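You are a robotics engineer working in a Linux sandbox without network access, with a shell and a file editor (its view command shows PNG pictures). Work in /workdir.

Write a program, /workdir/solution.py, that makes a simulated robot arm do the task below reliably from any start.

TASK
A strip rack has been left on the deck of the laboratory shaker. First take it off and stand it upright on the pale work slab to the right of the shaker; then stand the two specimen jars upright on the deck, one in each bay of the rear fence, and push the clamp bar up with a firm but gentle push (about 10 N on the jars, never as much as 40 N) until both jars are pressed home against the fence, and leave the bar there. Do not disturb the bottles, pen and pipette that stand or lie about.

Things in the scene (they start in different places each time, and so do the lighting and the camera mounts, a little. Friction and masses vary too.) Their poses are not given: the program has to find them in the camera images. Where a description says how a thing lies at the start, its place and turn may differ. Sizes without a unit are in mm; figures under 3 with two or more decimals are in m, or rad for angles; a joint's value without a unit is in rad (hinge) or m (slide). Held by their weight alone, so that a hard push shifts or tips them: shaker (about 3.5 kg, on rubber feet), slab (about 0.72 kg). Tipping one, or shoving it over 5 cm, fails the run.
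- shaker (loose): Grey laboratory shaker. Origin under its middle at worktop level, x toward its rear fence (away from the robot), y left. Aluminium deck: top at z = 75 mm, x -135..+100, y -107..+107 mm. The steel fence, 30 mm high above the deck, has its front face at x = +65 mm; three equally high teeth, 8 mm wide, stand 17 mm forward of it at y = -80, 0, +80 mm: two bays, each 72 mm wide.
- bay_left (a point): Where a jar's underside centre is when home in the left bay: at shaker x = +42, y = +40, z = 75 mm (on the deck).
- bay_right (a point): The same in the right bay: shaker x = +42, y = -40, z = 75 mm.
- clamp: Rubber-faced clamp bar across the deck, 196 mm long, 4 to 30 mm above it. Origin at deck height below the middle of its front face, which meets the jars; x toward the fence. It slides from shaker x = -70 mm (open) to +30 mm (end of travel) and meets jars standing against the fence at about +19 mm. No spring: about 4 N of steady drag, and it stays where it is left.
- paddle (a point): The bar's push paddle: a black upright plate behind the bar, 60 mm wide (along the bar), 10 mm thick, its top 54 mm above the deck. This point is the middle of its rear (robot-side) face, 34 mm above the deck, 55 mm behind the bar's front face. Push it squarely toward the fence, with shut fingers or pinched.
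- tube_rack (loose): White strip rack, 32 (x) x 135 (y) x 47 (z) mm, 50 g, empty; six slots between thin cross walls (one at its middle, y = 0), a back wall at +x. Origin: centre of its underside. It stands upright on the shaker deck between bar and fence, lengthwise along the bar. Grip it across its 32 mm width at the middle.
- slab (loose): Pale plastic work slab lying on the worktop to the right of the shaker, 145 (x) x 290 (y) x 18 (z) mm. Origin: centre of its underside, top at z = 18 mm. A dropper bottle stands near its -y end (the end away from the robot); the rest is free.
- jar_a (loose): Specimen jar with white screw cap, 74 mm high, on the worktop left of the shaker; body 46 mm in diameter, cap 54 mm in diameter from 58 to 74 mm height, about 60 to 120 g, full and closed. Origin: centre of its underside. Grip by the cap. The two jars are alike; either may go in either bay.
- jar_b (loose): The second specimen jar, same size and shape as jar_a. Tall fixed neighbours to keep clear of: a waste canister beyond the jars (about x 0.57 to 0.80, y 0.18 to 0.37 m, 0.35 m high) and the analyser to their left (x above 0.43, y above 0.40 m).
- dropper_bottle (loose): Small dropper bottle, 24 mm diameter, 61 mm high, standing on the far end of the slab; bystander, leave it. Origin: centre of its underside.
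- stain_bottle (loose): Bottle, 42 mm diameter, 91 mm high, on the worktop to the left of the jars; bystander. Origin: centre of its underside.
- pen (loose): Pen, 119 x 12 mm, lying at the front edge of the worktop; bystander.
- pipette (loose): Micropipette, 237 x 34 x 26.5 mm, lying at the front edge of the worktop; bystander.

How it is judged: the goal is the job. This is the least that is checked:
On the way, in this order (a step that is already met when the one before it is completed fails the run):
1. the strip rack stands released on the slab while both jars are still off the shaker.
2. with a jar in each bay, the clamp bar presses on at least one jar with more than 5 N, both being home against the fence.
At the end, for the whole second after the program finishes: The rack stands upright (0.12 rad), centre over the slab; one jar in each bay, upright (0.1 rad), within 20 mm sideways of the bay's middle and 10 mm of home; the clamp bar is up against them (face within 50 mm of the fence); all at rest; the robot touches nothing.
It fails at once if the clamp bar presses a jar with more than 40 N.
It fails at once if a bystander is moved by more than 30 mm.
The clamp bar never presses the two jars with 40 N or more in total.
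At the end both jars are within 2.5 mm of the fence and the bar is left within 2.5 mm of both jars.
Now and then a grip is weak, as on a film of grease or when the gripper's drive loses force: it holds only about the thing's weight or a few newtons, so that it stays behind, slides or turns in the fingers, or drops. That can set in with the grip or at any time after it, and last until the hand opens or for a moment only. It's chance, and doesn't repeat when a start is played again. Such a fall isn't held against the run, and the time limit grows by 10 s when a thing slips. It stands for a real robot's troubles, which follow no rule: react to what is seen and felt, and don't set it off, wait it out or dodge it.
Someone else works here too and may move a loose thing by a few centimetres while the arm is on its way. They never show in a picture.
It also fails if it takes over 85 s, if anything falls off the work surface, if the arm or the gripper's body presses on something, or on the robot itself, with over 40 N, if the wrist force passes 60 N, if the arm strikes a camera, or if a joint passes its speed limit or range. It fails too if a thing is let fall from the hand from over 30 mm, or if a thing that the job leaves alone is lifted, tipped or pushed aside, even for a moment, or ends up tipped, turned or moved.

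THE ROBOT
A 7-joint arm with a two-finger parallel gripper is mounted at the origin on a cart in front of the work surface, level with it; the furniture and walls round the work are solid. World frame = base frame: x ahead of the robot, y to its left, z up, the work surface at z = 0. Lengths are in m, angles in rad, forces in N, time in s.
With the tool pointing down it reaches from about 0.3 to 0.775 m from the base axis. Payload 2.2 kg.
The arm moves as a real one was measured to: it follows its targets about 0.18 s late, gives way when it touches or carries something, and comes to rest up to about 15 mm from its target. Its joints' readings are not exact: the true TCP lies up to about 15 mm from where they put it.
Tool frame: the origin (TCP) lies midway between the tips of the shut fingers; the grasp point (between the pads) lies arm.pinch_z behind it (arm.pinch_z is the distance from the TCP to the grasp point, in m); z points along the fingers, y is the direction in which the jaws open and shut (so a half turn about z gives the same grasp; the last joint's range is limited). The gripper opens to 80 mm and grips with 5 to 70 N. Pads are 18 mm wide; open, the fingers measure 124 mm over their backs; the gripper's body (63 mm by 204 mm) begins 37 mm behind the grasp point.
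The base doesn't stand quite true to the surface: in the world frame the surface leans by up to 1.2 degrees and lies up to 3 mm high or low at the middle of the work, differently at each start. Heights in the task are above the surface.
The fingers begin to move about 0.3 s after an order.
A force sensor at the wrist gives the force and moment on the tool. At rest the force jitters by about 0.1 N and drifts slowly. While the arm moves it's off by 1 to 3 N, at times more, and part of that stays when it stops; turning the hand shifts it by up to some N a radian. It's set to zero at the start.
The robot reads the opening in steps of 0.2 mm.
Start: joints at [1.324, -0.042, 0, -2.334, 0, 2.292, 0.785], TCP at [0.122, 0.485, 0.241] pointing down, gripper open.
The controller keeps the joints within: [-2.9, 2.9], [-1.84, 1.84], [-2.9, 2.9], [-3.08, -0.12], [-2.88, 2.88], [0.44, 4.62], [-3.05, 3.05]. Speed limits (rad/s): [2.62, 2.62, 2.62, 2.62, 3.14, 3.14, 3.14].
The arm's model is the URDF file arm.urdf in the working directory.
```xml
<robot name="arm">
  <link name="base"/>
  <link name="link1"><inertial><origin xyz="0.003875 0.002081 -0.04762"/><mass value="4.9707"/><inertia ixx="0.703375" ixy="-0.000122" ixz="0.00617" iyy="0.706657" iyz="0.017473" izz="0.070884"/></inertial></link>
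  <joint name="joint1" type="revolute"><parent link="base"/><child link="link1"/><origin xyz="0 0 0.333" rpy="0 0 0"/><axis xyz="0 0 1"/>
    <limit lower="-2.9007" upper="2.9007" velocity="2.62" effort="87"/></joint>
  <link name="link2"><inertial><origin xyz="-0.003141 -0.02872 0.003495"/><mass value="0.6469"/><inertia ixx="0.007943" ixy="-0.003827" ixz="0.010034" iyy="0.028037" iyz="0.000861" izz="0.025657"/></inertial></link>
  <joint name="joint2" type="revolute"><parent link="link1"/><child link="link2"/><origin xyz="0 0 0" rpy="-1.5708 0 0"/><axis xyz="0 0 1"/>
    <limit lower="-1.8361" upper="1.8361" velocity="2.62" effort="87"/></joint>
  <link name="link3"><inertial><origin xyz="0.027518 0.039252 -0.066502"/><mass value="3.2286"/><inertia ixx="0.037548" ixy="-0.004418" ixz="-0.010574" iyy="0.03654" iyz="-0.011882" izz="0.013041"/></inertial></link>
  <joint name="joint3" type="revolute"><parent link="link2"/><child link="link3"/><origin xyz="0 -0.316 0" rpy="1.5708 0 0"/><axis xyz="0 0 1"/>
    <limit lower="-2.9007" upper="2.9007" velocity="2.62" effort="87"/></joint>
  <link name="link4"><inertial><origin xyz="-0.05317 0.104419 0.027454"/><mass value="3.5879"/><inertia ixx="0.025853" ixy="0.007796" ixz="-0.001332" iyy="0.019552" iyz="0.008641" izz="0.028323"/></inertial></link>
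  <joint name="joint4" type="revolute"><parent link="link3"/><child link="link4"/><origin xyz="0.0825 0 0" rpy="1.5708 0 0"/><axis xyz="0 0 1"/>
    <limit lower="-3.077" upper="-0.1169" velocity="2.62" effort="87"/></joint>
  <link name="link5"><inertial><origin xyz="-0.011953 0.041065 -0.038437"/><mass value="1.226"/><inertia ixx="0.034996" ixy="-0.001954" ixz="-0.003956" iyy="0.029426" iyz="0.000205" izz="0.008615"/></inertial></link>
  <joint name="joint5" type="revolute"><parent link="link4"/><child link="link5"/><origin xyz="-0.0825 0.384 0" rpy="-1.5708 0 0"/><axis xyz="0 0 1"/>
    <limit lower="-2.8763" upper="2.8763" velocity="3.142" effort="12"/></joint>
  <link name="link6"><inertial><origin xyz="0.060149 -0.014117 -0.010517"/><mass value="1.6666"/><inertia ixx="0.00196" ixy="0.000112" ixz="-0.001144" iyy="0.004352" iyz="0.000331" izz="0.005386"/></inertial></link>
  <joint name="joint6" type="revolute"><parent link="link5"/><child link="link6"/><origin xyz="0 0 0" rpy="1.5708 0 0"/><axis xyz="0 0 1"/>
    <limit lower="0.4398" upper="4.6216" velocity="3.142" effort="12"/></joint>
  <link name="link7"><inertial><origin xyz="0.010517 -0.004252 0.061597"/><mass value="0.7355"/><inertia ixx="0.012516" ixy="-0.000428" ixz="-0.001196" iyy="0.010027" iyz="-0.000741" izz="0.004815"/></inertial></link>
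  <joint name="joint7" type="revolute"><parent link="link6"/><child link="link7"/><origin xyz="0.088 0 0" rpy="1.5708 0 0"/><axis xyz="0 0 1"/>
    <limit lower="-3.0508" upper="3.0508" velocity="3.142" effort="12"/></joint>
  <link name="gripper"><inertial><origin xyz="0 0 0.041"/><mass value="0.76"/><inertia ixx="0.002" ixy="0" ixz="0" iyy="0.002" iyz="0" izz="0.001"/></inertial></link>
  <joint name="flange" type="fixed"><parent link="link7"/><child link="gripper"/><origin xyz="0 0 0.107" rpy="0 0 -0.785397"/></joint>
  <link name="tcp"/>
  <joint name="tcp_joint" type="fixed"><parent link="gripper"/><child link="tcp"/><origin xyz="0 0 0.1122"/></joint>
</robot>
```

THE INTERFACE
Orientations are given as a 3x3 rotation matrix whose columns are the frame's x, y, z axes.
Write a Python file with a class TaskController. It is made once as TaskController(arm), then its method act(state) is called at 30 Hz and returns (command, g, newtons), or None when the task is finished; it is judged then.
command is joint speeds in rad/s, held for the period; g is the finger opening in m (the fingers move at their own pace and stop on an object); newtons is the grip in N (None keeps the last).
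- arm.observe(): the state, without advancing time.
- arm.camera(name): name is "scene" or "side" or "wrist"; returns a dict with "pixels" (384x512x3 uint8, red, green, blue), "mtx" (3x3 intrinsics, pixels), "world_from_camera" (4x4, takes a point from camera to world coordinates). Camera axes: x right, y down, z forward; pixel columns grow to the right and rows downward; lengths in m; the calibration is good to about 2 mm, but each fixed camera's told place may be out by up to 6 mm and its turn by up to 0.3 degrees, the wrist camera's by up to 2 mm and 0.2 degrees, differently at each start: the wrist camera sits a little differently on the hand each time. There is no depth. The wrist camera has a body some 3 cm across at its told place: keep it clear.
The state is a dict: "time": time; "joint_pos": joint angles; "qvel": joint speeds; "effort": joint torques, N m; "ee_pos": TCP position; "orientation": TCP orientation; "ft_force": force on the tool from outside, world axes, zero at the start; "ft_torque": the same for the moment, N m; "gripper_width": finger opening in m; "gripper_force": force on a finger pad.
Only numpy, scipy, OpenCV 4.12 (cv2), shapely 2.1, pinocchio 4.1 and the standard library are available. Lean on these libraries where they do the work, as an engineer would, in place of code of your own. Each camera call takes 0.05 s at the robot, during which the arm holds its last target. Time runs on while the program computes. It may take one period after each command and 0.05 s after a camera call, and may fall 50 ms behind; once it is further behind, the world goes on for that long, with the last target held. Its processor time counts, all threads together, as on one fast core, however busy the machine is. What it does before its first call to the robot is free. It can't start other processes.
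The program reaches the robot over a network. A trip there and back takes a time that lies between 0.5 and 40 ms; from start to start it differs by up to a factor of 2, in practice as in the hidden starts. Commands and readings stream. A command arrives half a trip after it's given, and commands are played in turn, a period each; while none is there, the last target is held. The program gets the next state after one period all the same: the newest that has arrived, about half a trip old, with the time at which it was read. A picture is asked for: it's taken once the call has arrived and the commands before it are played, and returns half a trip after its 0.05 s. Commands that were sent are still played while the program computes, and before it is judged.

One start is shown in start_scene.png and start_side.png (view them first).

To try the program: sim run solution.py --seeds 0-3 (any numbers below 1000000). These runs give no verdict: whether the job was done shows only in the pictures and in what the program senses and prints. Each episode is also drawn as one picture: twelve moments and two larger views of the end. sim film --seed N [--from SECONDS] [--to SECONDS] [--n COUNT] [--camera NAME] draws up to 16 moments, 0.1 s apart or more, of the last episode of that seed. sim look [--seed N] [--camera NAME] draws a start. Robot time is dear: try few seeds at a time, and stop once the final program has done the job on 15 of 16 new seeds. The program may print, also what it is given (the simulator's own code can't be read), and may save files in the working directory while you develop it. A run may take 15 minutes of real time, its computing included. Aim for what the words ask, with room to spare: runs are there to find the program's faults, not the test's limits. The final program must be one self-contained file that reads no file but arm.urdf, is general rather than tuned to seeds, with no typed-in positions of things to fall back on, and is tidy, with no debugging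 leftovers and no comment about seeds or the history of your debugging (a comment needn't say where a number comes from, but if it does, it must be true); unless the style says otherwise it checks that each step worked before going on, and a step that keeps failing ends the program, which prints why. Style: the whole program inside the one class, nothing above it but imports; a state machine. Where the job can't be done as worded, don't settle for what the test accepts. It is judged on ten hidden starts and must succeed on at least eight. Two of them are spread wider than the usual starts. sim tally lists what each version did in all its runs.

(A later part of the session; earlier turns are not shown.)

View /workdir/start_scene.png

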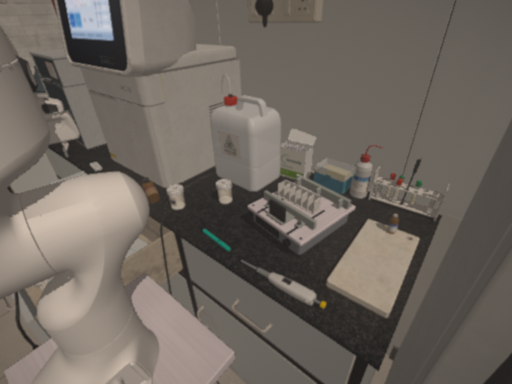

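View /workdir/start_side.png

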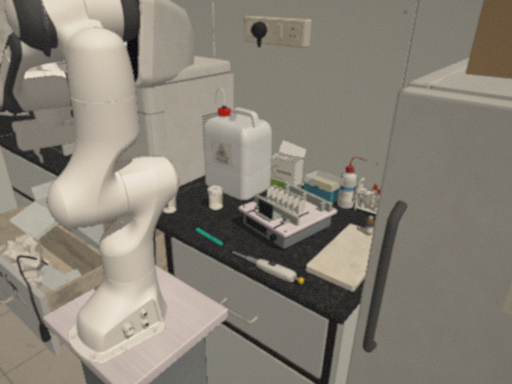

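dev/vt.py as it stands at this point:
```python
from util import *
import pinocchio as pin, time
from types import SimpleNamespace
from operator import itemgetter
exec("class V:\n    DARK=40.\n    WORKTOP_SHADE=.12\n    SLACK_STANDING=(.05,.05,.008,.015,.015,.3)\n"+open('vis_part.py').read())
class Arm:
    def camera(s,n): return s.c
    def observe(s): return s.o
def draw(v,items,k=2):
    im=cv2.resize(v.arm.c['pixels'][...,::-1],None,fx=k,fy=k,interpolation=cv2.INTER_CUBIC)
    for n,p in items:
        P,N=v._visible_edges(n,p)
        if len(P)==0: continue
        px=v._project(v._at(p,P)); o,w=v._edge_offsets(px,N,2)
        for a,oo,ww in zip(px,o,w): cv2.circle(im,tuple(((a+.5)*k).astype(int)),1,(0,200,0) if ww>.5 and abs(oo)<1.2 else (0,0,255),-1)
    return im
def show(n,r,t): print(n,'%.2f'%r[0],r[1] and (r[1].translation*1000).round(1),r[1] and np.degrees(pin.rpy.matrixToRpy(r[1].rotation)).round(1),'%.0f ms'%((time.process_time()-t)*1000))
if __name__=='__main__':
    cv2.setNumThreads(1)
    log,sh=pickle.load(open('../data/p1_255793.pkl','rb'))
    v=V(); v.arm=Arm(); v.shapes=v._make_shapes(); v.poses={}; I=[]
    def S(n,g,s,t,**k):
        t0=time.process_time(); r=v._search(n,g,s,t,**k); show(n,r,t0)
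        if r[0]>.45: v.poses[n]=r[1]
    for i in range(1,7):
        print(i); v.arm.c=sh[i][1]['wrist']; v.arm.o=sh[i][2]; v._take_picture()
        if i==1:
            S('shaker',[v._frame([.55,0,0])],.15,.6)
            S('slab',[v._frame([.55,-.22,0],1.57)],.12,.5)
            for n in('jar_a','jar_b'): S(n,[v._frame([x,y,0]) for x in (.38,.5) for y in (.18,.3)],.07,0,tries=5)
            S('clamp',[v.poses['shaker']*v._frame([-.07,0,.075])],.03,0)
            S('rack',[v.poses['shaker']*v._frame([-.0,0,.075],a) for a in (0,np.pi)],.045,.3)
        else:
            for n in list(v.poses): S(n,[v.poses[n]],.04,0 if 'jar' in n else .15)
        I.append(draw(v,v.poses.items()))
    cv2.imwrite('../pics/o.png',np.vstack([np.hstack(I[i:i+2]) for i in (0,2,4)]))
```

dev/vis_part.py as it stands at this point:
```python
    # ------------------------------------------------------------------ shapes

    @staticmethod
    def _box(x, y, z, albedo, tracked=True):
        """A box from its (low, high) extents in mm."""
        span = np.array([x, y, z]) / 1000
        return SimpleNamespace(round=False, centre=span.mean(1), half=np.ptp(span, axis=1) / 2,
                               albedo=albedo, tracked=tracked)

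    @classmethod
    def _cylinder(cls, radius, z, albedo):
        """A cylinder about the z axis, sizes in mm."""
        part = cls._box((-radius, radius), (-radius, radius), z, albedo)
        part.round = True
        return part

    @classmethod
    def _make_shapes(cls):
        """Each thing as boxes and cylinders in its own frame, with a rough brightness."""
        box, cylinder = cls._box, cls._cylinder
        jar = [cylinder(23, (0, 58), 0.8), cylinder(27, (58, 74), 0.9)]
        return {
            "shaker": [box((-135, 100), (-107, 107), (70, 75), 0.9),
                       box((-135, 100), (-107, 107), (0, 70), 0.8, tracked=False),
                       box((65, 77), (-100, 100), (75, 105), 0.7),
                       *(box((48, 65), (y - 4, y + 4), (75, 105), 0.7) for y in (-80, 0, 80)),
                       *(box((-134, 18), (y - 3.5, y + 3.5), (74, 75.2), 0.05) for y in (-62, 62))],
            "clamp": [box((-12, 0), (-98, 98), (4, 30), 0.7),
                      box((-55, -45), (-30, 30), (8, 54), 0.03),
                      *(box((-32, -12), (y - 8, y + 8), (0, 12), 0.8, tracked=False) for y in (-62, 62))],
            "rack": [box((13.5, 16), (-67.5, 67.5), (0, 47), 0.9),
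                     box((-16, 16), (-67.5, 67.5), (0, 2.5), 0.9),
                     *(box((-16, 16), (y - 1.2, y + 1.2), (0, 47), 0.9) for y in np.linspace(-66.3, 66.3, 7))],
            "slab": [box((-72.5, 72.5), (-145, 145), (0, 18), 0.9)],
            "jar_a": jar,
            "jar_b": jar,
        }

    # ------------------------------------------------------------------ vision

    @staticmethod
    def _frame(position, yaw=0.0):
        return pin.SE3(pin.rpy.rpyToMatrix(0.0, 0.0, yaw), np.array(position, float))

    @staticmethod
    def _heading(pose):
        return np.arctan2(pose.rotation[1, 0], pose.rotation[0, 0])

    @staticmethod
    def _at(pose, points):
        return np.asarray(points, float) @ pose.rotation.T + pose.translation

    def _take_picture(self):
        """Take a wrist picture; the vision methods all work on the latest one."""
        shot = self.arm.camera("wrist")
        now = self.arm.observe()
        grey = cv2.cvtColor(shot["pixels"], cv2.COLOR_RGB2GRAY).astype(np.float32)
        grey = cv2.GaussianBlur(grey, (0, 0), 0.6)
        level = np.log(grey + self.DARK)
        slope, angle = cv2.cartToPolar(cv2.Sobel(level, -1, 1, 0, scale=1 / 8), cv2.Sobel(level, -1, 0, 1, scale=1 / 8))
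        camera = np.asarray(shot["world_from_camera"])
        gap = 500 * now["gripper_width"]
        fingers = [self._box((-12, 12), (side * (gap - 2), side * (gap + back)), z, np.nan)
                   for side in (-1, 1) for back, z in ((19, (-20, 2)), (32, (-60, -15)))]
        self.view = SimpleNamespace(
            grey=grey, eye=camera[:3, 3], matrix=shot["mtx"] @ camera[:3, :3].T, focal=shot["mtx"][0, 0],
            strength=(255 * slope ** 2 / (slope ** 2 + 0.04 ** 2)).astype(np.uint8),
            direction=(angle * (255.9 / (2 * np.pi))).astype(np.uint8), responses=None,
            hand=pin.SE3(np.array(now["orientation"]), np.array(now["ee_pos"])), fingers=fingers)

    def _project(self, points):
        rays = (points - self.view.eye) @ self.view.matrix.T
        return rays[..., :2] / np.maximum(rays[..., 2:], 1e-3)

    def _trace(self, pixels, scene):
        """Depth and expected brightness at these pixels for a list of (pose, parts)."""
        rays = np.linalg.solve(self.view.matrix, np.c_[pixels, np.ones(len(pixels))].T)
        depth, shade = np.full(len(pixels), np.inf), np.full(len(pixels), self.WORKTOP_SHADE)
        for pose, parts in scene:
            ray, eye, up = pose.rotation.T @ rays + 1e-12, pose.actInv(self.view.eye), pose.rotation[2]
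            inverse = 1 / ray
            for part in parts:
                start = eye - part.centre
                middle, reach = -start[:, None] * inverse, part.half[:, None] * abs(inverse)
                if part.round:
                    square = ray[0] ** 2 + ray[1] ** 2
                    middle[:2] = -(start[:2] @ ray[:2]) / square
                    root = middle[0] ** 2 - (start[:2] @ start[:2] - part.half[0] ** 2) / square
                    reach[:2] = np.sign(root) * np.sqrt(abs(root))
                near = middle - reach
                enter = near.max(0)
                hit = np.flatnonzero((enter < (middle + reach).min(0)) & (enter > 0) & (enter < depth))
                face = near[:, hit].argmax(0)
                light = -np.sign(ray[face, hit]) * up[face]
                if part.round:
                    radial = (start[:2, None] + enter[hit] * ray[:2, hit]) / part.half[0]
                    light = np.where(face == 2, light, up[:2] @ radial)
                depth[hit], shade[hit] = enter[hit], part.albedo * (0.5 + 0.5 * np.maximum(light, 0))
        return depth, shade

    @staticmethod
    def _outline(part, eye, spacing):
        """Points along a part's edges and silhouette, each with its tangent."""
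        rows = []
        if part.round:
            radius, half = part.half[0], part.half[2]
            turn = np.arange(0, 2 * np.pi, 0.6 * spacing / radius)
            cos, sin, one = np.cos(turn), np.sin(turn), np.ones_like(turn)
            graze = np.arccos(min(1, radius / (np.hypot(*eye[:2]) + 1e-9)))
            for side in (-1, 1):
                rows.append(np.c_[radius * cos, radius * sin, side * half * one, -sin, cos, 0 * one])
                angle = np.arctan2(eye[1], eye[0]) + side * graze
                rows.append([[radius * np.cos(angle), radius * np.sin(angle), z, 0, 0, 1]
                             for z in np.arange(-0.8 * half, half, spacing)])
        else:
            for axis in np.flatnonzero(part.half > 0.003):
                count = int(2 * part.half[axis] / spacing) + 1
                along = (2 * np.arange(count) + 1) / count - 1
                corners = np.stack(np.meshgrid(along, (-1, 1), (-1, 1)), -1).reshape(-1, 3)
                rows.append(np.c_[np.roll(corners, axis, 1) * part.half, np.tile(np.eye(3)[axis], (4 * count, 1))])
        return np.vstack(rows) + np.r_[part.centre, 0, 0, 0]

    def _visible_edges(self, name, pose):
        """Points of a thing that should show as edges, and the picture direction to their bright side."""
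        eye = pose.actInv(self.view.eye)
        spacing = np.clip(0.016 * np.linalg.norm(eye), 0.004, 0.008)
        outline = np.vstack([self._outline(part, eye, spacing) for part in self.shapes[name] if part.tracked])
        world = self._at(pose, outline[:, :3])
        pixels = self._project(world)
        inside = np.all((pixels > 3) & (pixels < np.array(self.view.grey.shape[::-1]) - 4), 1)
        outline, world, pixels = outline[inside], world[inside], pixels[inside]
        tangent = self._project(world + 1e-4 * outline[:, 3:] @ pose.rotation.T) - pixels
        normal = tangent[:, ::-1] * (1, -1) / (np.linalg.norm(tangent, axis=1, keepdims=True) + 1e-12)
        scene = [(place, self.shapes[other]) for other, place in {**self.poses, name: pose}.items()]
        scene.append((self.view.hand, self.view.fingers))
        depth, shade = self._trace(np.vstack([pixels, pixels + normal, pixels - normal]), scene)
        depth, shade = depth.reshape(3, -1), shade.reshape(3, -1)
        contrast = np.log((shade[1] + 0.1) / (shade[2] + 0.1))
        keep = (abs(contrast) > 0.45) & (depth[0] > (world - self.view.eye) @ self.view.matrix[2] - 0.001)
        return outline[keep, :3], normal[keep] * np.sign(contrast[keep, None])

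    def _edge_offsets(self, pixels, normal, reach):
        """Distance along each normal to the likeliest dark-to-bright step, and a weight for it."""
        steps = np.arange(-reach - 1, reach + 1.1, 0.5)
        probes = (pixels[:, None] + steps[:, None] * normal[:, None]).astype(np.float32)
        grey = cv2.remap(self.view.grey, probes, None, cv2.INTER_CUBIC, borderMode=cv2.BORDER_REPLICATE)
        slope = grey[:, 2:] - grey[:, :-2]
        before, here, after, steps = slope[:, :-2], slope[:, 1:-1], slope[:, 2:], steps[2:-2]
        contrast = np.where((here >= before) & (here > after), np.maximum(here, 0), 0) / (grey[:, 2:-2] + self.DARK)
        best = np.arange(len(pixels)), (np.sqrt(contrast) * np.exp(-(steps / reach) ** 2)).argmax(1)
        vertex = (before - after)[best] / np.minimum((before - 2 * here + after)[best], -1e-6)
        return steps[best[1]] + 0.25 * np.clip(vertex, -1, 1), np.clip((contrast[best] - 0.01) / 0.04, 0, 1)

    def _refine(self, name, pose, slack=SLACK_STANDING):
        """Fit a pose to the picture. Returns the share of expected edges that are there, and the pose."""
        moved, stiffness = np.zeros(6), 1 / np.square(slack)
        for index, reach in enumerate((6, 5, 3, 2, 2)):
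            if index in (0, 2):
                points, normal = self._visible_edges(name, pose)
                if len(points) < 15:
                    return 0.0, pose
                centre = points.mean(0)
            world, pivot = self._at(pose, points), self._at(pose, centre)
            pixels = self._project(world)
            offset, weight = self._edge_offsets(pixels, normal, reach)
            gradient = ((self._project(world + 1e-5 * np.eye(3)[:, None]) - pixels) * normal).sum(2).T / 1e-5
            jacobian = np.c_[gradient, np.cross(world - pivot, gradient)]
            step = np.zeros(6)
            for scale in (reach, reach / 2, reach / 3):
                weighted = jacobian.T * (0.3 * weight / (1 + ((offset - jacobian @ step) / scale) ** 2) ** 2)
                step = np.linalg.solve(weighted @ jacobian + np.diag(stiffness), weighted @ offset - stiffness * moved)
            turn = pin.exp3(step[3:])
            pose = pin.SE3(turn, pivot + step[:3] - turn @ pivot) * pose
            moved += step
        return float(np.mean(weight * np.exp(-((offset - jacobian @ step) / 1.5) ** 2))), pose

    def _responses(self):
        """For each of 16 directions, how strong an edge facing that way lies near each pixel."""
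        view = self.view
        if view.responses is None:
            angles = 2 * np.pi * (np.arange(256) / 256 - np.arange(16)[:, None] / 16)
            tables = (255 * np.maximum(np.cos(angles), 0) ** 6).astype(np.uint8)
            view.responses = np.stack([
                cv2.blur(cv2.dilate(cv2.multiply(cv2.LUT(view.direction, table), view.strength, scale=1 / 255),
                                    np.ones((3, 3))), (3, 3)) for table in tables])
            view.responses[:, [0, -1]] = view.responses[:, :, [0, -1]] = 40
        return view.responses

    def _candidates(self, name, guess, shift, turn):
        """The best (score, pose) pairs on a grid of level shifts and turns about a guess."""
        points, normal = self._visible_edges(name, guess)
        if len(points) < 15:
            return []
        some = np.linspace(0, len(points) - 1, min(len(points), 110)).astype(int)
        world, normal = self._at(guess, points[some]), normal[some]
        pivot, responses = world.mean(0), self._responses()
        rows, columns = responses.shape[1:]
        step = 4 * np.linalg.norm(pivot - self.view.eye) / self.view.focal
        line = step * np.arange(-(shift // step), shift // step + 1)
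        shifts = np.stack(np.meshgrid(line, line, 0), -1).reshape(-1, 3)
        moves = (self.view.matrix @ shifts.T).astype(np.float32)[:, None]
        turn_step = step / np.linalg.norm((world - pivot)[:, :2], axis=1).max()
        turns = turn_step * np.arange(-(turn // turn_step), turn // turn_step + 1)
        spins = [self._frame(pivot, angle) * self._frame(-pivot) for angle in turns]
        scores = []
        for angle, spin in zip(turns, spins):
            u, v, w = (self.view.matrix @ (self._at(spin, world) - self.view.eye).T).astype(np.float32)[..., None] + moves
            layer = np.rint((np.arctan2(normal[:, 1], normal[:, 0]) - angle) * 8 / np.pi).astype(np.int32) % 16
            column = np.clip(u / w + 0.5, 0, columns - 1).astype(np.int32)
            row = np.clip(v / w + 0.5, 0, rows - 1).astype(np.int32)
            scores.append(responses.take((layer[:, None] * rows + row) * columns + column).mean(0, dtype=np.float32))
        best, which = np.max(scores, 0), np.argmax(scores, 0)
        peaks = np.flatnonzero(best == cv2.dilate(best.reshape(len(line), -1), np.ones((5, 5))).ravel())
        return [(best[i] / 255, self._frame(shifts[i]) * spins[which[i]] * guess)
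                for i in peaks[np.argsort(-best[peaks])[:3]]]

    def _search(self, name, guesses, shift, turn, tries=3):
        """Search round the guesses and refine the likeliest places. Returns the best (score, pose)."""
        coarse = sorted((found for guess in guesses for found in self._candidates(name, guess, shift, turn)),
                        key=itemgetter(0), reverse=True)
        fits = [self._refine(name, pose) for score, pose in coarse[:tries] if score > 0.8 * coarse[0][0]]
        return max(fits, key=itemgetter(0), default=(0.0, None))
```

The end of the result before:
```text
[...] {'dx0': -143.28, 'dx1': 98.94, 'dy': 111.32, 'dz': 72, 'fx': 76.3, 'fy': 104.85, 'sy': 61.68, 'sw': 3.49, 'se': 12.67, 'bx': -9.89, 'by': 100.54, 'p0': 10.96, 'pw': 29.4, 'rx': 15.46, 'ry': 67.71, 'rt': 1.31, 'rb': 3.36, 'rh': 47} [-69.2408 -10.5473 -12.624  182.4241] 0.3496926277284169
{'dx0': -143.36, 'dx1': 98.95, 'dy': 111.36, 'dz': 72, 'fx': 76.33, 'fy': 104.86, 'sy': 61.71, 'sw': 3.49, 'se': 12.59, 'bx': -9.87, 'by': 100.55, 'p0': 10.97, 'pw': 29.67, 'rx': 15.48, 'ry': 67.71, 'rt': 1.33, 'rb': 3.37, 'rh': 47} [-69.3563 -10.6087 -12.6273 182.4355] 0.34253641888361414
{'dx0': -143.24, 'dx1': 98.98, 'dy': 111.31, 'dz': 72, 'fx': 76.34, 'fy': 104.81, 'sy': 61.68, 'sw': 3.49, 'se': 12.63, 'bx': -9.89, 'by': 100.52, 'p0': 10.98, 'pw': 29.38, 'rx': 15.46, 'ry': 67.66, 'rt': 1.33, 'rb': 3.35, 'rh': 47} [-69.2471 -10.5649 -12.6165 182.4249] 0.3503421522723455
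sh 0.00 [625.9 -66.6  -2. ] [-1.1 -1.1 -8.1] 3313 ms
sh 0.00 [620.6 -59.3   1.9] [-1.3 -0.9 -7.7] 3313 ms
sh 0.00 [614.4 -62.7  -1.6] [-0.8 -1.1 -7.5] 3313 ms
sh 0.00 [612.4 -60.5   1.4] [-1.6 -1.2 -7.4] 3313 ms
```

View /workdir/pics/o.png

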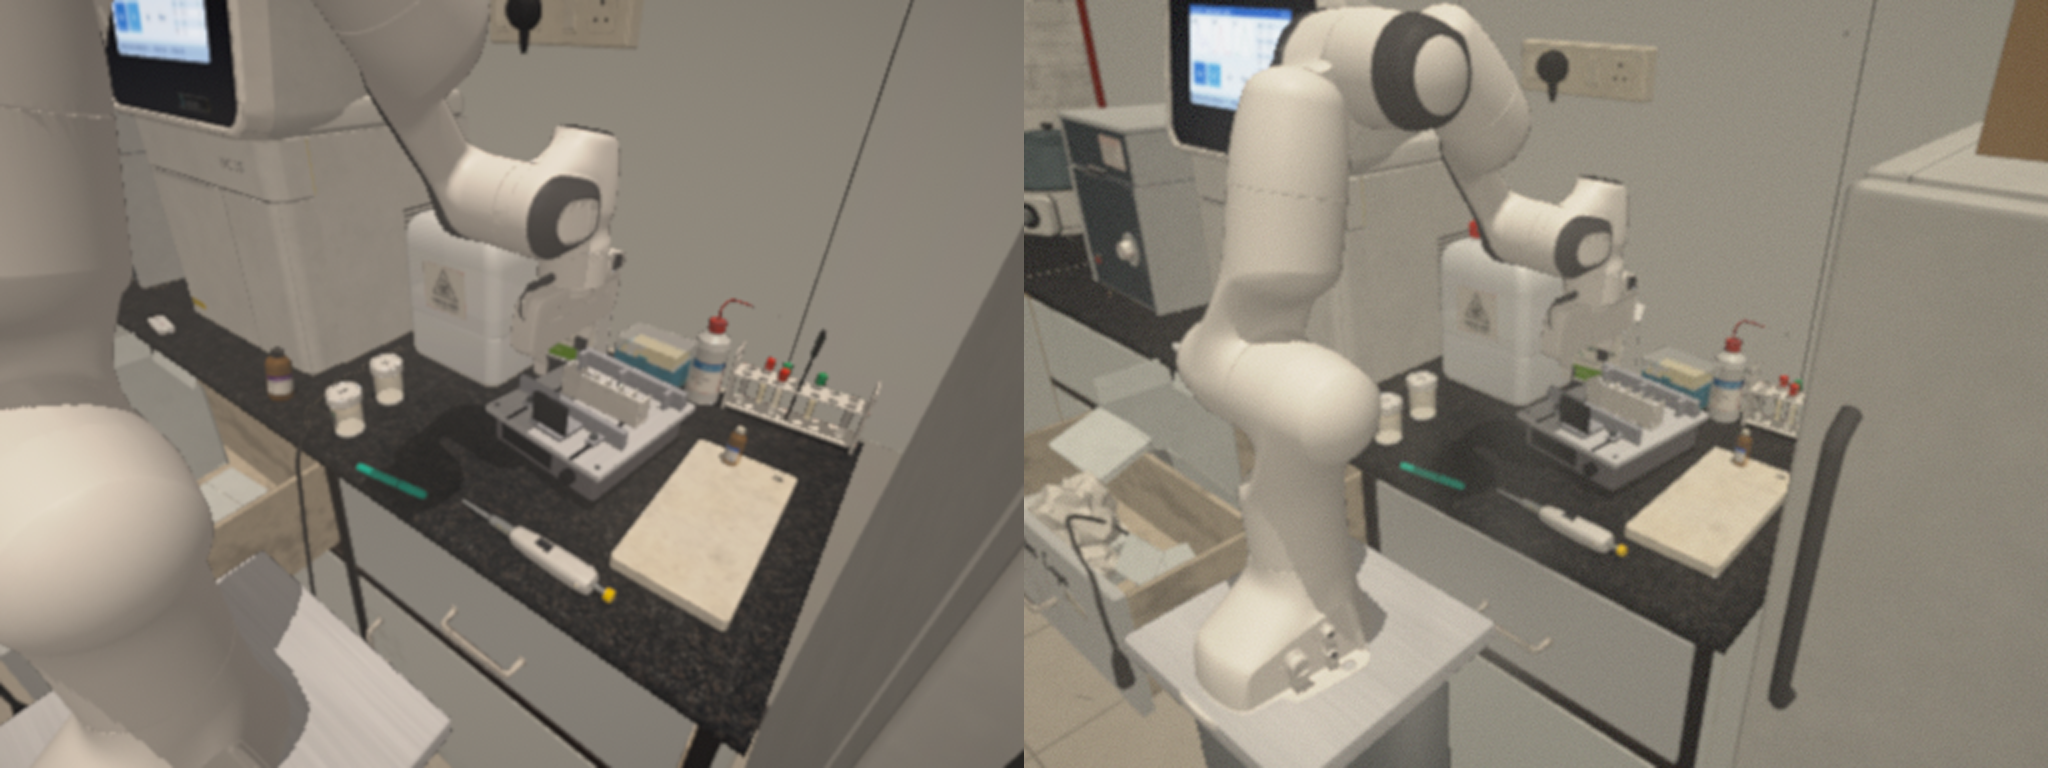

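```bash
cd /workdir/dev; python3 - <<'E'
s=open('vis_part.py').read()
a=s.index('        jar = [cylinder'); b=s.index('    # ------------------------------------------------------------------ vision')
s=s[:a]+'''        jar = [cylinder(23, (0, 58), 0.8), cylinder(27, (58, 74), 0.9)]
        return {
            "shaker": [box((-143, 99), (-111, 111), (72, 75), 0.9),
                       box((-143, 99), (-111, 111), (0, 72), 0.3, tracked=False),
                       box((65, 76), (-104.5, 104.5), (75, 105), 0.7),
                       *(box((48, 65), (y - 4, y + 4), (75, 105), 0.7) for y in (-80, 0, 80)),
                       *(box((-143, 12.6), (y - 3.5, y + 3.5), (74, 75.2), 0.05) for y in (-61.7, 61.7))],
            "clamp": [box((-10, 0), (-100, 100), (4, 30), 0.7),
                      box((-55, -45), (-29.5, 29.5), (11, 54), 0.03),
                      box((-57, -10), (-31, 31), (0, 11), 0.8, tracked=False),
                      *(box((-34, -10), (y - 9, y + 9), (0, 10), np.nan, tracked=False) for y in (-62, 62))],
            "rack": [box((12.6, 15.6), (-68.7, 68.7), (0, 47), 0.9),
                     box((-15.6, 15.6), (-68.7, 68.7), (0, 2.5), 0.9),
                     *(box((-15.6, 15.6), (y - 1.3, y + 1.3), (0, 47), 0.9) for y in np.linspace(-67.4, 67.4, 7))],
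            "slab": [box((-72.5, 72.5), (-145, 145), (0, 18), 0.9)],
            "jar_a": jar,
            "jar_b": jar,
        }

'''+s[b:]
open('vis_part.py','w').write(s)
E
cat > head.py <<'E'
from collections import Counter, deque
from operator import itemgetter
from types import SimpleNamespace

import cv2
import numpy as np
import pinocchio as pin
from scipy.ndimage import convolve1d, maximum_filter1d


class TaskController:
    """Moves the rack from the shaker to the slab, stands the jars in the bays and clamps them.

    A state machine: each state is a generator that yields one joint command per period and returns
    the next state. A failed check raises RuntimeError, which leads through `_recover` to a new survey.

    Things are found by fitting the edges of simple solid models to wrist pictures, and are found
    again from close by before they are touched. A hand pose is (x, y, z, yaw, tilt): yaw is the
    heading of the hand's camera side, tilt swings the fingertips toward that side.
    """

    PERIOD = 1 / 30
    MAX_FAILURES = 4
    JARS = ("jar_a", "jar_b")

    # Sizes and places in the things' own frames, m.
    DECK_TOP, SLAB_TOP = 0.075, 0.018
    BAY_X, BAY_YS = 0.042, (-0.040, 0.040)
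    FENCE_GAP = 0.006
    BAR_OPEN, BAR_HOME, PADDLE_X = -0.070, 0.019, -0.055
    PAD_HALF_WIDTH, WIDE_OPEN = 0.009, 0.080

    # Forces, N.
    GRIP, TOUCH, KNOCK = 35.0, 3.0, 20.0
    CLAMP_PUSH = 11.5

    # The arm as joint springs plus a spring at the flange, with dampers and dry friction.
    JOINT_SPRING = np.array([40, 30, 50, 25, 35, 25, 10.0])
    JOINT_DAMPER = np.array([4, 6, 5, 5, 3, 2, 1.0])
    FLANGE_SPRING = np.repeat([400, 15.0], 3)
    FLANGE_DAMPER = np.repeat([37, 2.0], 3)
    ROTOR_INERTIA = np.array([0.15, 0.2, 0.15, 0.1, 0.08, 0.08, 0.04])
    FRICTION = np.array([0.68, 0.93, 0.6, 0.92, 0.45, 0.4, 0.4])
    LAG_PERIODS = 3

    # Vision. A slack is how far a fit may stray in (x, y, z, roll, pitch, yaw).
    OVERVIEW = np.array([0.45, 0.03, 0.50, np.pi, 0.0])
    DARK, WORKTOP_SHADE = 40.0, 0.12
    SLACK_STANDING = (0.05, 0.05, 0.008, 0.015, 0.015, 0.3)
    SLACK_HELD = (0.004, 0.004, 0.004, 0.08, 0.08, 0.05)
    FOUND = 0.5

    def __init__(self, arm):
        cv2.setNumThreads(1)
        self.arm = arm
        self.model = pin.buildModelFromUrdf("arm.urdf")
        self.data = self.model.createData()
        self.tcp, self.flange = self.model.getFrameId("tcp"), self.model.getFrameId("gripper")
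        self.shapes = self._make_shapes()
        self.furniture = [self._box((570, 800), (180, 370), (0, 350), 0),      # waste canister
                          self._box((430, 1000), (400, 1000), (0, 900), 0),    # analyser
                          self._box((200, 1000), (-1000, -400), (0, 900), 0),  # cabinet right of the worktop
                          self._box((785, 1000), (-400, 180), (0, 230), 0)]    # supplies along the back
        self.poses, self.bottles = {}, []
        self.state = self.view = self.camera_mount = None
        self.hand = self.plan = self.sent = None
        self.load, self.sliding = np.zeros(7), np.zeros(7)
        self.opening = self.WIDE_OPEN
        self.item = self.bay = self.grip = None
        self.machine = self._run()

    def act(self, state):
        self.state = state
        speeds = next(self.machine, None)
        return None if speeds is None else (speeds, self.opening, self.GRIP)

    def _run(self):
        self.sent = np.array(self.state["joint_pos"])
        self.plan = deque([self.sent.copy()] * self.LAG_PERIODS, maxlen=self.LAG_PERIODS)
        self.hand = np.r_[self.state["ee_pos"], self._heading(self._measured_hand()), 0.0]
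        step, failures = self._survey, Counter()
        while step:
            try:
                step = yield from step()
            except RuntimeError as fault:
                key = step.__name__.strip("_"), self.item
                failures[key] += 1
                self._say(f"{key[0]} failed: {fault}")
                if failures[key] >= self.MAX_FAILURES:
                    self._say(f"giving up, as {key[0]} keeps failing")
                    return
                step = self._recover

    def _say(self, text):
        print(f"{self.state['time']:5.1f} s  {text}")

    @staticmethod
    def _require(condition, fault):
        if not condition:
            raise RuntimeError(fault)

E
cat > states.py <<'E'
    # ------------------------------------------------------------------ states

    def _survey(self):
        """Look over the whole worktop and find everything afresh."""
        yield from self._travel(self.OVERVIEW)
        yield from self._look()
        self.poses = {}
        ahead = self._back_project(np.array(self.view.grey.shape[::-1]) / 2, 0.0)
        self._locate("shaker", [self._frame(ahead)], 0.15, 0.7)
        shaker = self.poses["shaker"]
        self._locate_clamp()
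        self._locate("slab", [self._frame(shaker.translation + (-0.04, -0.26, 0), np.pi / 2)], 0.14, 0.6)
        deck = [shaker * self._frame((0, 0, self.DECK_TOP), yaw) for yaw in (0, np.pi)]
        slab = [self.poses["slab"] * self._frame((0, y, self.SLAB_TOP), yaw)
                for y in (-0.03, 0.07) for yaw in (-np.pi / 2, np.pi / 2)]
        self._locate("rack", deck + slab, 0.06, 0.4, tries=5)
        places = [self._frame((x, y, 0)) for x in (0.38, 0.52) for y in (0.06, 0.2, 0.34)] + deck[:1]
        for jar in self.JARS:
            self._locate(jar, places, 0.08, 0, tries=6)
        self._locate_bottles()
        return self._choose

    def _choose(self):
        """Take up the first part of the job that is not done yet."""
        yield from ()
        shaker = self.poses["shaker"]
        waiting = [jar for jar in self.JARS if self._bay_of(jar) is None]
        if not self._rack_on_slab():
            self.item = "rack"
        elif waiting:
            self.item = min(waiting, key=lambda jar: np.linalg.norm(shaker.actInv(self.poses[jar].translation)[:2]))
            self.bay = next(y for y in self.BAY_YS if y not in map(self._bay_of, self.JARS))
        else:
            self.item = "clamp"
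            return self._inspect
        return self._approach

    def _approach(self):
        """Hover over the item until it is seen right below the fingers."""
        self.opening = self.WIDE_OPEN
        for _ in range(4):
            before = self._grasp_pose()
            yield from self._travel(self._raised(before, 0.065 if self.item == "rack" else 0.05))
            yield from self._look()
            if self.item == "rack":
                self._locate_again("shaker")
            self._locate_again(self.item)
            self._locate_bottles()
            change = self._grasp_pose() - before
            if np.linalg.norm(change[:3]) < 0.02 and abs(change[3]) < 0.3:
                return self._grasp
        raise RuntimeError(f"{self.item} is somewhere else at every look")

    def _grasp(self):
        """Lower the fingers round the item and shut them."""
        goal, width = self._grasp_pose(), 0.032 if self.item == "rack" else 0.054
        self.opening = min(width + 0.03, self.WIDE_OPEN)
        yield from self._move(self._raised(goal, 0.035))
        yield from self._settle(0.003)
        blocked = yield from self._move(goal, speed=0.1, until=self._force_watch((0, 0, 1), 7.0))
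        self._require(not blocked, f"the fingers met something beside {self.item}")
        yield from self._settle(0.002)
        yield from self._set_fingers(0.0)
        found = self.state["gripper_width"]
        self._require(abs(found - width) < 0.004, f"the fingers shut to {1000 * found:.0f} mm on {self.item}")
        offset = self._measured_hand().actInv(self.poses[self.item])
        offset.translation[1] = 0.0
        self.grip = SimpleNamespace(width=found, offset=offset)
        return self._lift

    def _lift(self):
        """Lift the item clear and see that it came along."""
        yield from self._move(self._raised(self.hand, 0.015))
        yield from self._look()
        slide, turn = self._locate_held()
        self._require(slide < 0.005 and turn < 0.1, f"{self.item} slid in the fingers")
        return self._carry

    def _carry(self):
        """Bring the item over its place, and check that the place is still where it was."""
        yield from self._travel(self._raised(self._place_pose(), 0.04))
        yield from self._look()
        self._locate_held()
        self._locate_again("slab" if self.item == "rack" else "shaker")
        self._locate_bottles()
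        goal = self._place_pose()
        if np.linalg.norm((goal - self.hand)[:2]) > 0.003:
            yield from self._move(self._raised(goal, 0.036))
        yield from self._move(self._raised(goal, 0.007), speed=0.1, until=self._force_watch((0, 0, 1), 5.0))
        return self._place

    def _place(self):
        """Set the item down, let go, and see that it stands where it should."""
        yield from self._set_down()
        yield from self._move(self._raised(self.hand, 0.06))
        self.opening = self.WIDE_OPEN
        yield from self._look()
        self._locate_again("slab" if self.item == "rack" else "shaker")
        self._locate_again(self.item)
        placed = self._rack_on_slab() if self.item == "rack" else self._bay_of(self.item) == self.bay
        self._require(placed, f"{self.item} does not stand in its place")
        self._say(f"{self.item} placed")
        return self._choose

    def _inspect(self):
        """See that both bays are filled before the bar is moved."""
        yield from self._view_deck()
        return self._push if set(map(self._bay_of, self.JARS)) == set(self.BAY_YS) else self._choose

    def _push(self):
        """Slide the bar up with shut fingers and press it on the jars."""
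        shaker = self.poses["shaker"]
        forward = shaker.rotation[:, 0]
        bar = shaker.actInv(self.poses["clamp"].translation)[0]
        self.opening = 0.0
        yield from self._travel(self._raised(self._push_pose(bar - 0.016), 0.045))
        blocked = yield from self._move(self._push_pose(bar - 0.014), speed=0.12,
                                        until=self._force_watch((0, 0, 1), 7.0))
        self._require(not blocked, "the fingers met something behind the paddle")
        yield from self._settle(0.003)
        self._require(self.state["gripper_width"] < 0.01, "the fingers did not shut")

        rest, felt = np.array(self.state["ft_force"]), []

        def reaches(newtons):
            felt.append((rest - self.state["ft_force"]) @ forward)
            return np.mean(felt[-3:]) > newtons

        if bar < -0.02:
            yield from self._move(self._push_pose(0.0), speed=0.09, until=lambda: reaches(13.0))
        felt.clear()
        yield from self._creep(forward, 0.02, 0.06, lambda: reaches(9.0))
        drag = np.clip(np.median(felt[:15]), 3.0, 5.5)
        for _ in range(90):
            if reaches(drag + self.CLAMP_PUSH + 2) or min(felt[-10:]) > drag + self.CLAMP_PUSH - 0.7:
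                break
            self.hand[:3] += forward * np.clip(0.003 * (drag + self.CLAMP_PUSH - felt[-1]), -0.015, 0.015) * self.PERIOD
            yield self._servo(forward)
        pressed = np.mean(felt[-5:]) - drag
        yield from self._move(self.hand - np.r_[0.035 * forward, 0, 0], speed=0.1, soft=forward)
        self._require(pressed > self.CLAMP_PUSH - 1.5, f"the bar pressed with only {pressed:.1f} N")
        self._say(f"bar pressed with {pressed:.1f} N beyond its drag of {drag:.1f} N")
        return self._confirm

    def _confirm(self):
        """See that jars and bar are home."""
        yield from self._view_deck()
        shaker = self.poses["shaker"]
        gaps = 1000 * np.array([home - shaker.actInv(self.poses[name].translation)[0] for name, home in
                                (("jar_a", self.BAY_X), ("jar_b", self.BAY_X), ("clamp", self.BAR_HOME))])
        self._require(set(map(self._bay_of, self.JARS)) == set(self.BAY_YS), "a jar has left its bay")
        self._require(gaps.max() < 2.5, f"jars and bar are {gaps.round(1)} mm short of home")
        self._say(f"done: jars and bar are seen {gaps.round(1)} mm from home")

    def _recover(self):
        """Put down whatever is still held and back away upward."""
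        yield from self._settle(0.005)
        if self.grip:
            yield from self._set_down()
        elif self.item != "clamp":
            yield from self._set_fingers(min(self.state["gripper_width"] + 0.02, self.WIDE_OPEN))
        if self.hand[2] < 0.2:
            yield from self._move(self._raised(self.hand, 0.06))
        return self._survey

    # ------------------------------------------------------------------ shared steps

    def _look(self):
        yield from self._settle(0.004)
        self._take_picture()

    def _view_deck(self):
        shaker = self.poses["shaker"]
        yield from self._travel(np.r_[self._at(shaker, (-0.01, 0, 0.23)), self._heading(shaker) + np.pi, 0.0])
        yield from self._look()
        for name in ("shaker", *self.JARS):
            self._locate_again(name)

    def _set_down(self):
        """Lower the held item until it is felt to land, then let go."""
        down = np.array([0, 0, -1.0])
        landed = yield from self._creep(down, 0.025, 0.16, self._force_watch(-down, self.TOUCH))
        self._require(landed, f"{self.item} was not felt to land")
        self.hand[2] = self.state["ee_pos"][2]
        self.poses[self.item] = self._measured_hand() * self.grip.offset
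        width, self.grip = self.grip.width, None
        yield from self._set_fingers(width + 0.02, soft=down)

    def _set_fingers(self, opening, soft=None):
        """Order an opening and wait until the fingers have reached it or stopped on something."""
        self.opening = opening
        widths = []
        for _ in range(60):
            widths.append(self.state["gripper_width"])
            stopped = len(widths) > 14 and np.ptp(widths[-4:]) < 0.0003
            if stopped or abs(widths[-1] - opening) < 0.004:
                return
            yield self._servo(soft)

    # ------------------------------------------------------------------ where things are and go

    def _locate(self, name, guesses, shift, turn, tries=3):
        score, pose = self._search(name, guesses, shift, turn, tries)
        self._require(score > self.FOUND, f"{name} is not to be seen (match {score:.2f})")
        self.poses[name] = pose

    def _locate_again(self, name):
        """Find a thing where it was last seen, or some centimetres from there."""
        last = self.poses[name]
        score, pose = self._refine(name, last)
        other_score, other = self._search(name, [last], 0.06, 0 if name in self.JARS else 0.3)
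        if other_score > score + 0.03:
            score, pose = other_score, other
        self._require(score > self.FOUND, f"{name} is not where it was (match {score:.2f})")
        self.poses[name] = pose
        for rider in ("rack", *self.JARS):
            if name in ("shaker", "slab") and not (self.grip and rider == self.item):
                if self._distance(last.actInv(self.poses[rider].translation), self.shapes[name][0]) < 0.015:
                    self.poses[rider] = pose * last.actInv(self.poses[rider])
        if name == "shaker":
            self.poses["clamp"] = pose * last.actInv(self.poses["clamp"])
            if self.item == "clamp":
                self._locate_clamp()

    def _locate_clamp(self):
        along = [self.poses["shaker"] * self._frame((x, 0, self.DECK_TOP)) for x in (-0.06, -0.02, 0.02)]
        self._locate("clamp", along, 0.022, 0)

    def _locate_held(self):
        """Find the item between the fingers. Returns how far it has slid and turned there."""
        hand, before = self.view.hand, self.grip.offset
        score, pose = self._refine(self.item, hand * before, self.SLACK_HELD)
        for slide in (0.0, 0.007, 0.014):
            for turn in (0.0, -0.25, 0.25):
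                if score < 0.75:
                    slip = pin.SE3(pin.rpy.rpyToMatrix(0.0, turn, 0.0), np.array([0, 0, slide]))
                    other_score, other = self._refine(self.item, hand * slip * before, self.SLACK_HELD)
                    if other_score > score + 0.1:
                        score, pose = other_score, other
        self.poses[self.item], self.grip.offset = pose, hand.actInv(pose)
        after = self.grip.offset
        return after.translation[2] - before.translation[2], np.linalg.norm((after.rotation - before.rotation)[:, 2])

    def _locate_bottles(self):
        """Note where the brown bottles stand, keeping those that are out of view."""
        colour = cv2.cvtColor(cv2.blur(self.view.pixels, (5, 5)), cv2.COLOR_RGB2HSV)
        brown = cv2.morphologyEx(cv2.inRange(colour, (5, 115, 40), (20, 255, 200)), cv2.MORPH_OPEN, np.ones((4, 4)))
        _, _, stats, centres = cv2.connectedComponentsWithStats(brown)
        seen = []
        for area, centre in zip(stats[1:, cv2.CC_STAT_AREA], centres[1:]):
            place = self._back_project(centre, 0.055)
            size = np.sqrt(area) * np.linalg.norm(place - self.view.eye) / self.view.focal
            if 0.009 < size < 0.07 and place[0] > 0.3:
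                seen.append(place * (1, 1, 0))
        self.bottles = seen + [old for old in self.bottles if all(np.linalg.norm(old - new) > 0.06 for new in seen)]

    def _upright(self, name):
        return self.poses[name].rotation[2, 2] > np.cos(0.12)

    def _rack_on_slab(self):
        x, y, z = self.poses["slab"].actInv(self.poses["rack"].translation)
        return self._upright("rack") and abs(x) < 0.045 and abs(y) < 0.125 and abs(z - self.SLAB_TOP) < 0.015

    def _bay_of(self, jar):
        """The y of the bay in which a jar stands, or None."""
        x, y, z = self.poses["shaker"].actInv(self.poses[jar].translation)
        if self._upright(jar) and abs(x - self.BAY_X) < 0.025 and abs(z - self.DECK_TOP) < 0.015:
            return next((bay for bay in self.BAY_YS if abs(y - bay) < 0.012), None)
        return None

    def _grasp_pose(self):
        thing = self.poses[self.item]
        if self.item == "rack":
            height, yaws = 0.033, self._heading(thing) + np.pi * np.arange(-1.5, 2)
        else:
            height, yaws = 0.064, self.hand[3] + np.radians(np.arange(-330, 331, 15))
        point = self._at(thing, (0, 0, height - self.arm.pinch_z))
        return self._roomiest([np.r_[point, yaw, 0.0] for yaw in yaws])

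    def _place_pose(self):
        offset = self.grip.offset
        if self.item == "rack":
            slab = self.poses["slab"]
            spot, yaws = self._at(slab, (0, 0.01, self.SLAB_TOP)), self._heading(slab) + np.pi * np.arange(-1, 2)
        else:
            shaker = self.poses["shaker"]
            spot = self._at(shaker, (self.BAY_X - self.FENCE_GAP, self.bay, self.DECK_TOP))
            yaws = self.hand[3] + np.radians(np.arange(-330, 331, 15))
        tilt = np.arctan2(offset.rotation[0, 2], -offset.rotation[2, 2])
        tilt *= abs(tilt) > 0.06
        turns = [np.r_[0, 0, 0, yaw, tilt] for yaw in yaws]
        return self._roomiest([np.r_[spot - (self._tool(turn) * offset).translation, turn[3:]] for turn in turns])

    def _push_pose(self, bar):
        """The hand pose in which the fingertips touch the paddle when the bar is at this shaker x."""
        shaker = self.poses["shaker"]
        tip = self._at(shaker, (bar + self.PADDLE_X - self.PAD_HALF_WIDTH, 0, self.DECK_TOP + 0.030))
        return np.r_[tip, self._heading(shaker) + np.pi, -0.15]

E
cat > motion.py <<'E'
    # ------------------------------------------------------------------ clearance

    @staticmethod
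    def _distance(points, part):
        """Signed distance to a part from points in its thing's frame."""
        beyond = abs(points - part.centre) - part.half
        if part.round:
            beyond = np.stack([np.linalg.norm(points[..., :2], axis=-1) - part.half[0], beyond[..., 2]], -1)
        return np.linalg.norm(np.maximum(beyond, 0), axis=-1) + np.minimum(beyond.max(-1), 0)

    def _balls(self, hands):
        """Centres and radii of balls that cover fingers, body, camera, wrist and load at these hand poses."""
        gap = (self.grip.width + 0.02 if self.grip else self.opening) / 2
        balls = [(0, side * (gap + 0.009), z, radius) for side in (-1, 1) for z, radius in ((-0.011, 0.012), (-0.032, 0.016))]
        balls += [(0, y, -0.078, 0.033) for y in np.linspace(-0.075, 0.075, 7)] + [(0, 0, -0.16, 0.06)]
        if self.camera_mount is not None:
            balls.append((*self.camera_mount, 0.025))
        if self.grip and self.item == "rack":
            balls += [(*self._at(self.grip.offset, (0, y, 0.018)), 0.018) for y in np.linspace(-0.055, 0.055, 5)]
        elif self.grip:
            balls.append((*self._at(self.grip.offset, (0, 0, 0.024)), 0.024))
        balls = np.array(balls)
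        return np.array([self._at(self._tool(hand), balls[:, :3]) for hand in hands]), balls[:, 3]

    def _low_obstacles(self, without):
        things = [(pose, part) for name, pose in self.poses.items() if name != without for part in self.shapes[name]]
        return things + [(self._frame(place), self._cylinder(28, (0, 92), 0)) for place in self.bottles]

    def _crowding(self, hands, obstacles):
        """A cost for each hand pose that grows as the hand comes near the obstacles or the furniture."""
        centres, radii = self._balls(hands)
        obstacles = obstacles + [(pin.SE3.Identity(), part) for part in self.furniture]
        room = np.min([self._distance(self._at(pose.inverse(), centres), part) for pose, part in obstacles], 0) - radii
        return np.sum(np.maximum(1 - room / 0.025, 0) ** 2, axis=1)

    def _roomiest(self, hands):
        """The hand pose with the most room for the least turning, within the last joint's range."""
        hands = np.array([hand for hand in hands if abs(np.pi / 4 + np.arctan2(hand[1], hand[0]) - hand[3]) < 2.9])
        cost = 3 * self._crowding(hands, self._low_obstacles(self.item)) + abs(hands[:, 3] - self.hand[3])
        return hands[cost.argmin()]

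    # ------------------------------------------------------------------ motion

    @staticmethod
    def _raised(hand, height):
        return hand + (0, 0, height, 0, 0)

    @staticmethod
    def _tool(hand):
        return pin.SE3(pin.rpy.rpyToMatrix(np.pi, -hand[4], hand[3]), np.array(hand[:3]))

    def _measured_hand(self):
        return pin.SE3(np.array(self.state["orientation"]), np.array(self.state["ee_pos"]))

    def _progress(self, goal, length, speed):
        """Minimum-jerk progress from 0 to 1, one value per period."""
        swing = np.arctan2(goal[1], goal[0]) - np.arctan2(self.hand[1], self.hand[0])
        turn = max(abs(goal[3] - self.hand[3] - swing), 1.6 * abs(swing), 2.2 * abs(goal[4] - self.hand[4]))
        seconds = max(1.875 * length / speed, np.sqrt(5.8 * length / 1.3), 1.875 * turn / 2.2, 0.9 * np.sqrt(turn), 0.3)
        time = np.linspace(0, 1, int(seconds / self.PERIOD) + 2)[1:, None]
        return time ** 3 * (10 - 15 * time + 6 * time ** 2)

    def _move(self, goal, speed=0.2, until=None, soft=None):
        """Go straight to a hand pose. Returns True if `until` ended the move early."""
        progress = self._progress(goal, np.linalg.norm((goal - self.hand)[:3]), speed)
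        return (yield from self._follow(self.hand + progress * (goal - self.hand), until, soft))

    def _creep(self, direction, speed, distance, until):
        """Advance steadily, giving way to what is met. Returns True if `until` ended the move."""
        advance = np.arange(0, distance, speed * self.PERIOD)[1:, None]
        return (yield from self._follow(self.hand + advance * np.r_[direction, 0, 0], until, direction))

    def _travel(self, goal):
        """Go to a hand pose on a curve that bends round the furniture and arches over the things on the way."""
        start = self.hand

        def curve(progress, bend):
            return start + progress * (goal - start) + 4 * progress * (1 - progress) * bend

        samples = np.linspace(0, 1, 16)[:, None]
        bends = [np.array([-size, -0.5 * size, 0, 0, 0]) for size in np.arange(0, 0.13, 0.02)]
        bend = min(bends, key=lambda bend: self._crowding(curve(samples, bend), []).sum() + 5 * np.linalg.norm(bend))
        length = np.linalg.norm(np.diff(curve(samples, bend)[:, :3], axis=0), axis=1).sum()
        window = 21
        progress = self._progress(goal, length, 0.4 if self.grip else 0.6)
        path = curve(np.vstack([np.zeros((window, 1)), progress, np.ones((window, 1))]), bend)

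        centres, radii = self._balls(path[window:-window])
        lift = np.zeros(len(centres))
        for pose, part in self._low_obstacles(self.item if self.grip else None):
            top = self._at(pose, part.centre)[2] + abs(pose.rotation[2]) @ part.half
            level = centres * (1, 1, 0) + (0, 0, self._at(pose, part.centre)[2])
            above = self._distance(self._at(pose.inverse(), level), part) < radii + 0.012
            lift = np.maximum(lift, np.max(above * (top + 0.014 + radii - centres[..., 2]), axis=1))
        kernel = np.hanning(window + 2)[1:-1]
        path[:, 2] += convolve1d(maximum_filter1d(np.pad(lift, window), window), kernel / kernel.sum())
        moving = np.flatnonzero(abs(np.diff(path, axis=0)).max(1) > 2e-4)
        if len(moving):
            yield from self._follow([*path[moving[0]:moving[-1] + 2], goal])

    def _follow(self, path, until=None, soft=None):
        knocked = self._force_watch(None, self.KNOCK)
        for hand in path:
            self.hand = np.array(hand)
            yield self._servo(soft)
            if knocked():
                self.hand[:3] = self.state["ee_pos"]
                self.plan.extend([self._solve_joints()] * self.LAG_PERIODS)
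                raise RuntimeError("the hand ran into something")
            if until and until():
                return True
        return False

    def _force_watch(self, direction, newtons):
        """A test of whether the wrist force has since grown by this much, along a direction or in any."""
        rest, recent = np.array(self.state["ft_force"]), deque([0.0], maxlen=2)

        def exceeded():
            change = self.state["ft_force"] - rest
            recent.append(np.linalg.norm(change) if direction is None else change @ direction)
            return min(recent) > newtons

        return exceeded

    def _settle(self, tolerance):
        """Wait, for a short while at most, until the hand has come to rest at its pose."""
        for waited in range(24):
            yield self._servo()
            near = np.linalg.norm(self.state["ee_pos"] - self.hand[:3]) < tolerance
            if waited >= self.LAG_PERIODS and near and np.max(np.abs(self.state["qvel"])) < 0.04:
                return

    def _jacobian(self, joints, frame):
        return pin.computeFrameJacobian(self.model, self.data, joints, frame, pin.LOCAL_WORLD_ALIGNED)

    def _solve_joints(self):
        """Joint angles for the present hand pose, with the third joint kept at zero."""
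        joints, goal = self.plan[-1].copy(), self._tool(self.hand)
        for _ in range(3):
            pin.framesForwardKinematics(self.model, self.data, joints)
            now = self.data.oMf[self.tcp]
            error = np.r_[goal.translation - now.translation, pin.log3(goal.rotation @ now.rotation.T), -joints[2]]
            joints += np.linalg.solve(np.vstack([self._jacobian(joints, self.tcp), np.eye(7)[2]]), error)
        return np.clip(joints, self.model.lowerPositionLimit + 0.06, self.model.upperPositionLimit - 0.06)

    def _servo(self, soft=None):
        """Joint speeds for one period that keep the springy arm on the hand pose.

        The target leads by the stretch that inertia, damping, friction and steady load take up.
        Error along the direction `soft` is left alone, so that the arm gives way there.
        """
        if self.grip and self.state["gripper_width"] < self.grip.width - 0.01:
            self.grip = None
            raise RuntimeError(f"{self.item} slipped out of the fingers")
        joints = self._solve_joints()
        speed = (joints - self.plan[-1]) / self.PERIOD
        acceleration = np.clip((joints - 2 * self.plan[-1] + self.plan[-2]) / self.PERIOD ** 2, -5, 5)
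        error = self.plan[0] - self.state["joint_pos"]
        self.plan.append(joints)
        if soft is not None:
            jacobian = self._jacobian(joints, self.tcp)
            error -= np.linalg.pinv(jacobian)[:, :3] @ soft * (soft @ jacobian[:3] @ error)

        jacobian = self._jacobian(joints, self.flange)
        spring = np.diag(self.JOINT_SPRING) + jacobian.T * self.FLANGE_SPRING @ jacobian
        damper = np.diag(self.JOINT_DAMPER) + jacobian.T * self.FLANGE_DAMPER @ jacobian
        inertia = pin.crba(self.model, self.data, joints) + np.diag(self.ROTOR_INERTIA)
        self.load += 2 * self.PERIOD * spring @ error / (1 + np.max(speed ** 2))
        self.load = np.clip(self.load, -6 * self.FRICTION, 6 * self.FRICTION)
        urge = 1000 * speed + 300 * (error - np.clip(error, -0.0005, 0.0005))
        self.sliding = np.clip(self.sliding + urge * self.PERIOD, -1, 1)
        torque = inertia @ acceleration + damper @ speed + self.FRICTION * self.sliding + self.load
        target = np.clip(joints + 0.8 * error + np.linalg.solve(spring, torque),
                         self.model.lowerPositionLimit + 0.02, self.model.upperPositionLimit - 0.02)
        limit = 0.85 * self.model.velocityLimit
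        speeds = np.clip((target - self.sent) / self.PERIOD, -limit, limit)
        self.sent += speeds * self.PERIOD
        return speeds

E
python3 - <<'E'
s=open('vis_part.py').read()
s=s.replace("grey=grey, eye=","pixels=shot[\"pixels\"], grey=grey, eye=")
s=s.replace('''fingers=fingers)
''','''fingers=fingers)
        self.camera_mount = self.view.hand.actInv(self.view.eye)
''')
s=s.replace('''    def _trace(self''','''    def _back_project(self, pixel, height):
        ray = np.linalg.solve(self.view.matrix, np.r_[pixel, 1.0])
        return self.view.eye + ray * (height - self.view.eye[2]) / ray[2]

    def _trace(self''')
s=s.replace('''        coarse = sorted((found for guess in guesses for found in self._candidates(name, guess, shift, turn)),
                        key=itemgetter(0), reverse=True)
''','''        taken = [self._at(pose, (0, 0, 0.035)) for other, pose in self.poses.items()
                 if other != name and {other, name} <= {"rack", *self.JARS}]
        coarse = [(score, pose) for guess in guesses for score, pose in self._candidates(name, guess, shift, turn)
                  if all(np.linalg.norm(self._at(pose, (0, 0, 0.035)) - place) > 0.035 for place in taken)]
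        coarse.sort(key=itemgetter(0), reverse=True)
''')
open('vis_part.py','w').write(s)
E
cat head.py states.py motion.py vis_part.py > ../solution.py; mkdir -p old; mv head.py states.py motion.py old/
cat > logger.py <<'E'


import pickle as _pk, time as _tm, traceback as _tb, sys as _sys
_Base=TaskController
class TaskController(_Base):
    def __init__(s,arm):
        super().__init__(arm); s.L=[]; s.S=[]; s.M=[]
    def _say(s,t): s.M.append((s.state['time'],t)); super()._say(t)
    def _take_picture(s):
        if s.S: s.S[-1].setdefault('after',{k:v.homogeneous for k,v in s.poses.items()})
        arm=s.arm; rec={}
        class P:
            def camera(_,n): rec['c']=arm.camera(n); return rec['c']
            def observe(_): rec['o']=arm.observe(); return rec['o']
        s.arm=P(); super()._take_picture(); s.arm=arm
        rec.update(before={k:v.homogeneous for k,v in s.poses.items()},item=s.item,where=_sys._getframe(2).f_code.co_name,held=s.grip and s.grip.offset.homogeneous,fits=[])
        s.S.append(rec)
    def _refine(s,n,*a,**k):
        r=super()._refine(n,*a,**k); s.S[-1]['fits'].append((n,r[0],r[1].homogeneous)); return r
    def act(s,st):
        try: r=super().act(st)
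        except Exception: _tb.print_exc(file=_sys.stdout); r=None
        if s.S and 'after' not in s.S[-1]: s.S[-1].update(after={k:v.homogeneous for k,v in s.poses.items()},bottles=list(s.bottles))
        g=s.machine; w=[]
        while g is not None and hasattr(g,'gi_code'): w.append(g.gi_code.co_name); g=g.gi_yieldfrom
        s.L.append((st,s.hand.copy(),s.opening,'/'.join(w[1:3]),bool(s.grip),s.item))
        if r is None or (st['time']>84 and len(s.L)%120==0):
            s.fn=getattr(s,'fn','data/r%d.pkl'%(int(_tm.time()*1000)%10**8)); _pk.dump((s.L,s.S,s.M),open(s.fn,'wb')); print('LOG',s.fn)
        return r
E
cat > go.sh <<'E'
#!/bin/bash
cd /workdir; cat solution.py dev/logger.py $2 > dev/run_logged.py
sim run dev/run_logged.py --seeds $1 | tee dev/last.txt | tee -a dev/all.txt
awk '/^seed [0-9]+:/{s=$2; sub(":","",s)} /LOG data/{f[s]=$2} END{for(s in f) system("mv " f[s] " data/s" s ".pkl")}' dev/last.txt
E
chmod +x go.sh; time ./go.sh 1
```

```text
seed 1: ran (35.69 s, 2.08 s of it while the program computed)
  peaks (forces smoothed over 0.04 s; joint_speed as a share of its limit): {'wrist_N': 7.03, 'joint_speed': 0.73}
  printed:
      7.9 s  lift failed: rack slid in the fingers
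     16.6 s  lift failed: rack slid in the fingers
     25.0 s  lift failed: rack slid in the fingers
     34.2 s  lift failed: rack slid in the fingers
     34.2 s  giving up, as lift keeps failing
    LOG data/r14418798.pkl
seed 1 drawn, picture: /workdir/pics/film_5_1.png
1 run

real	0m59.109s
user	0m0.041s
sys	0m0.020s
```

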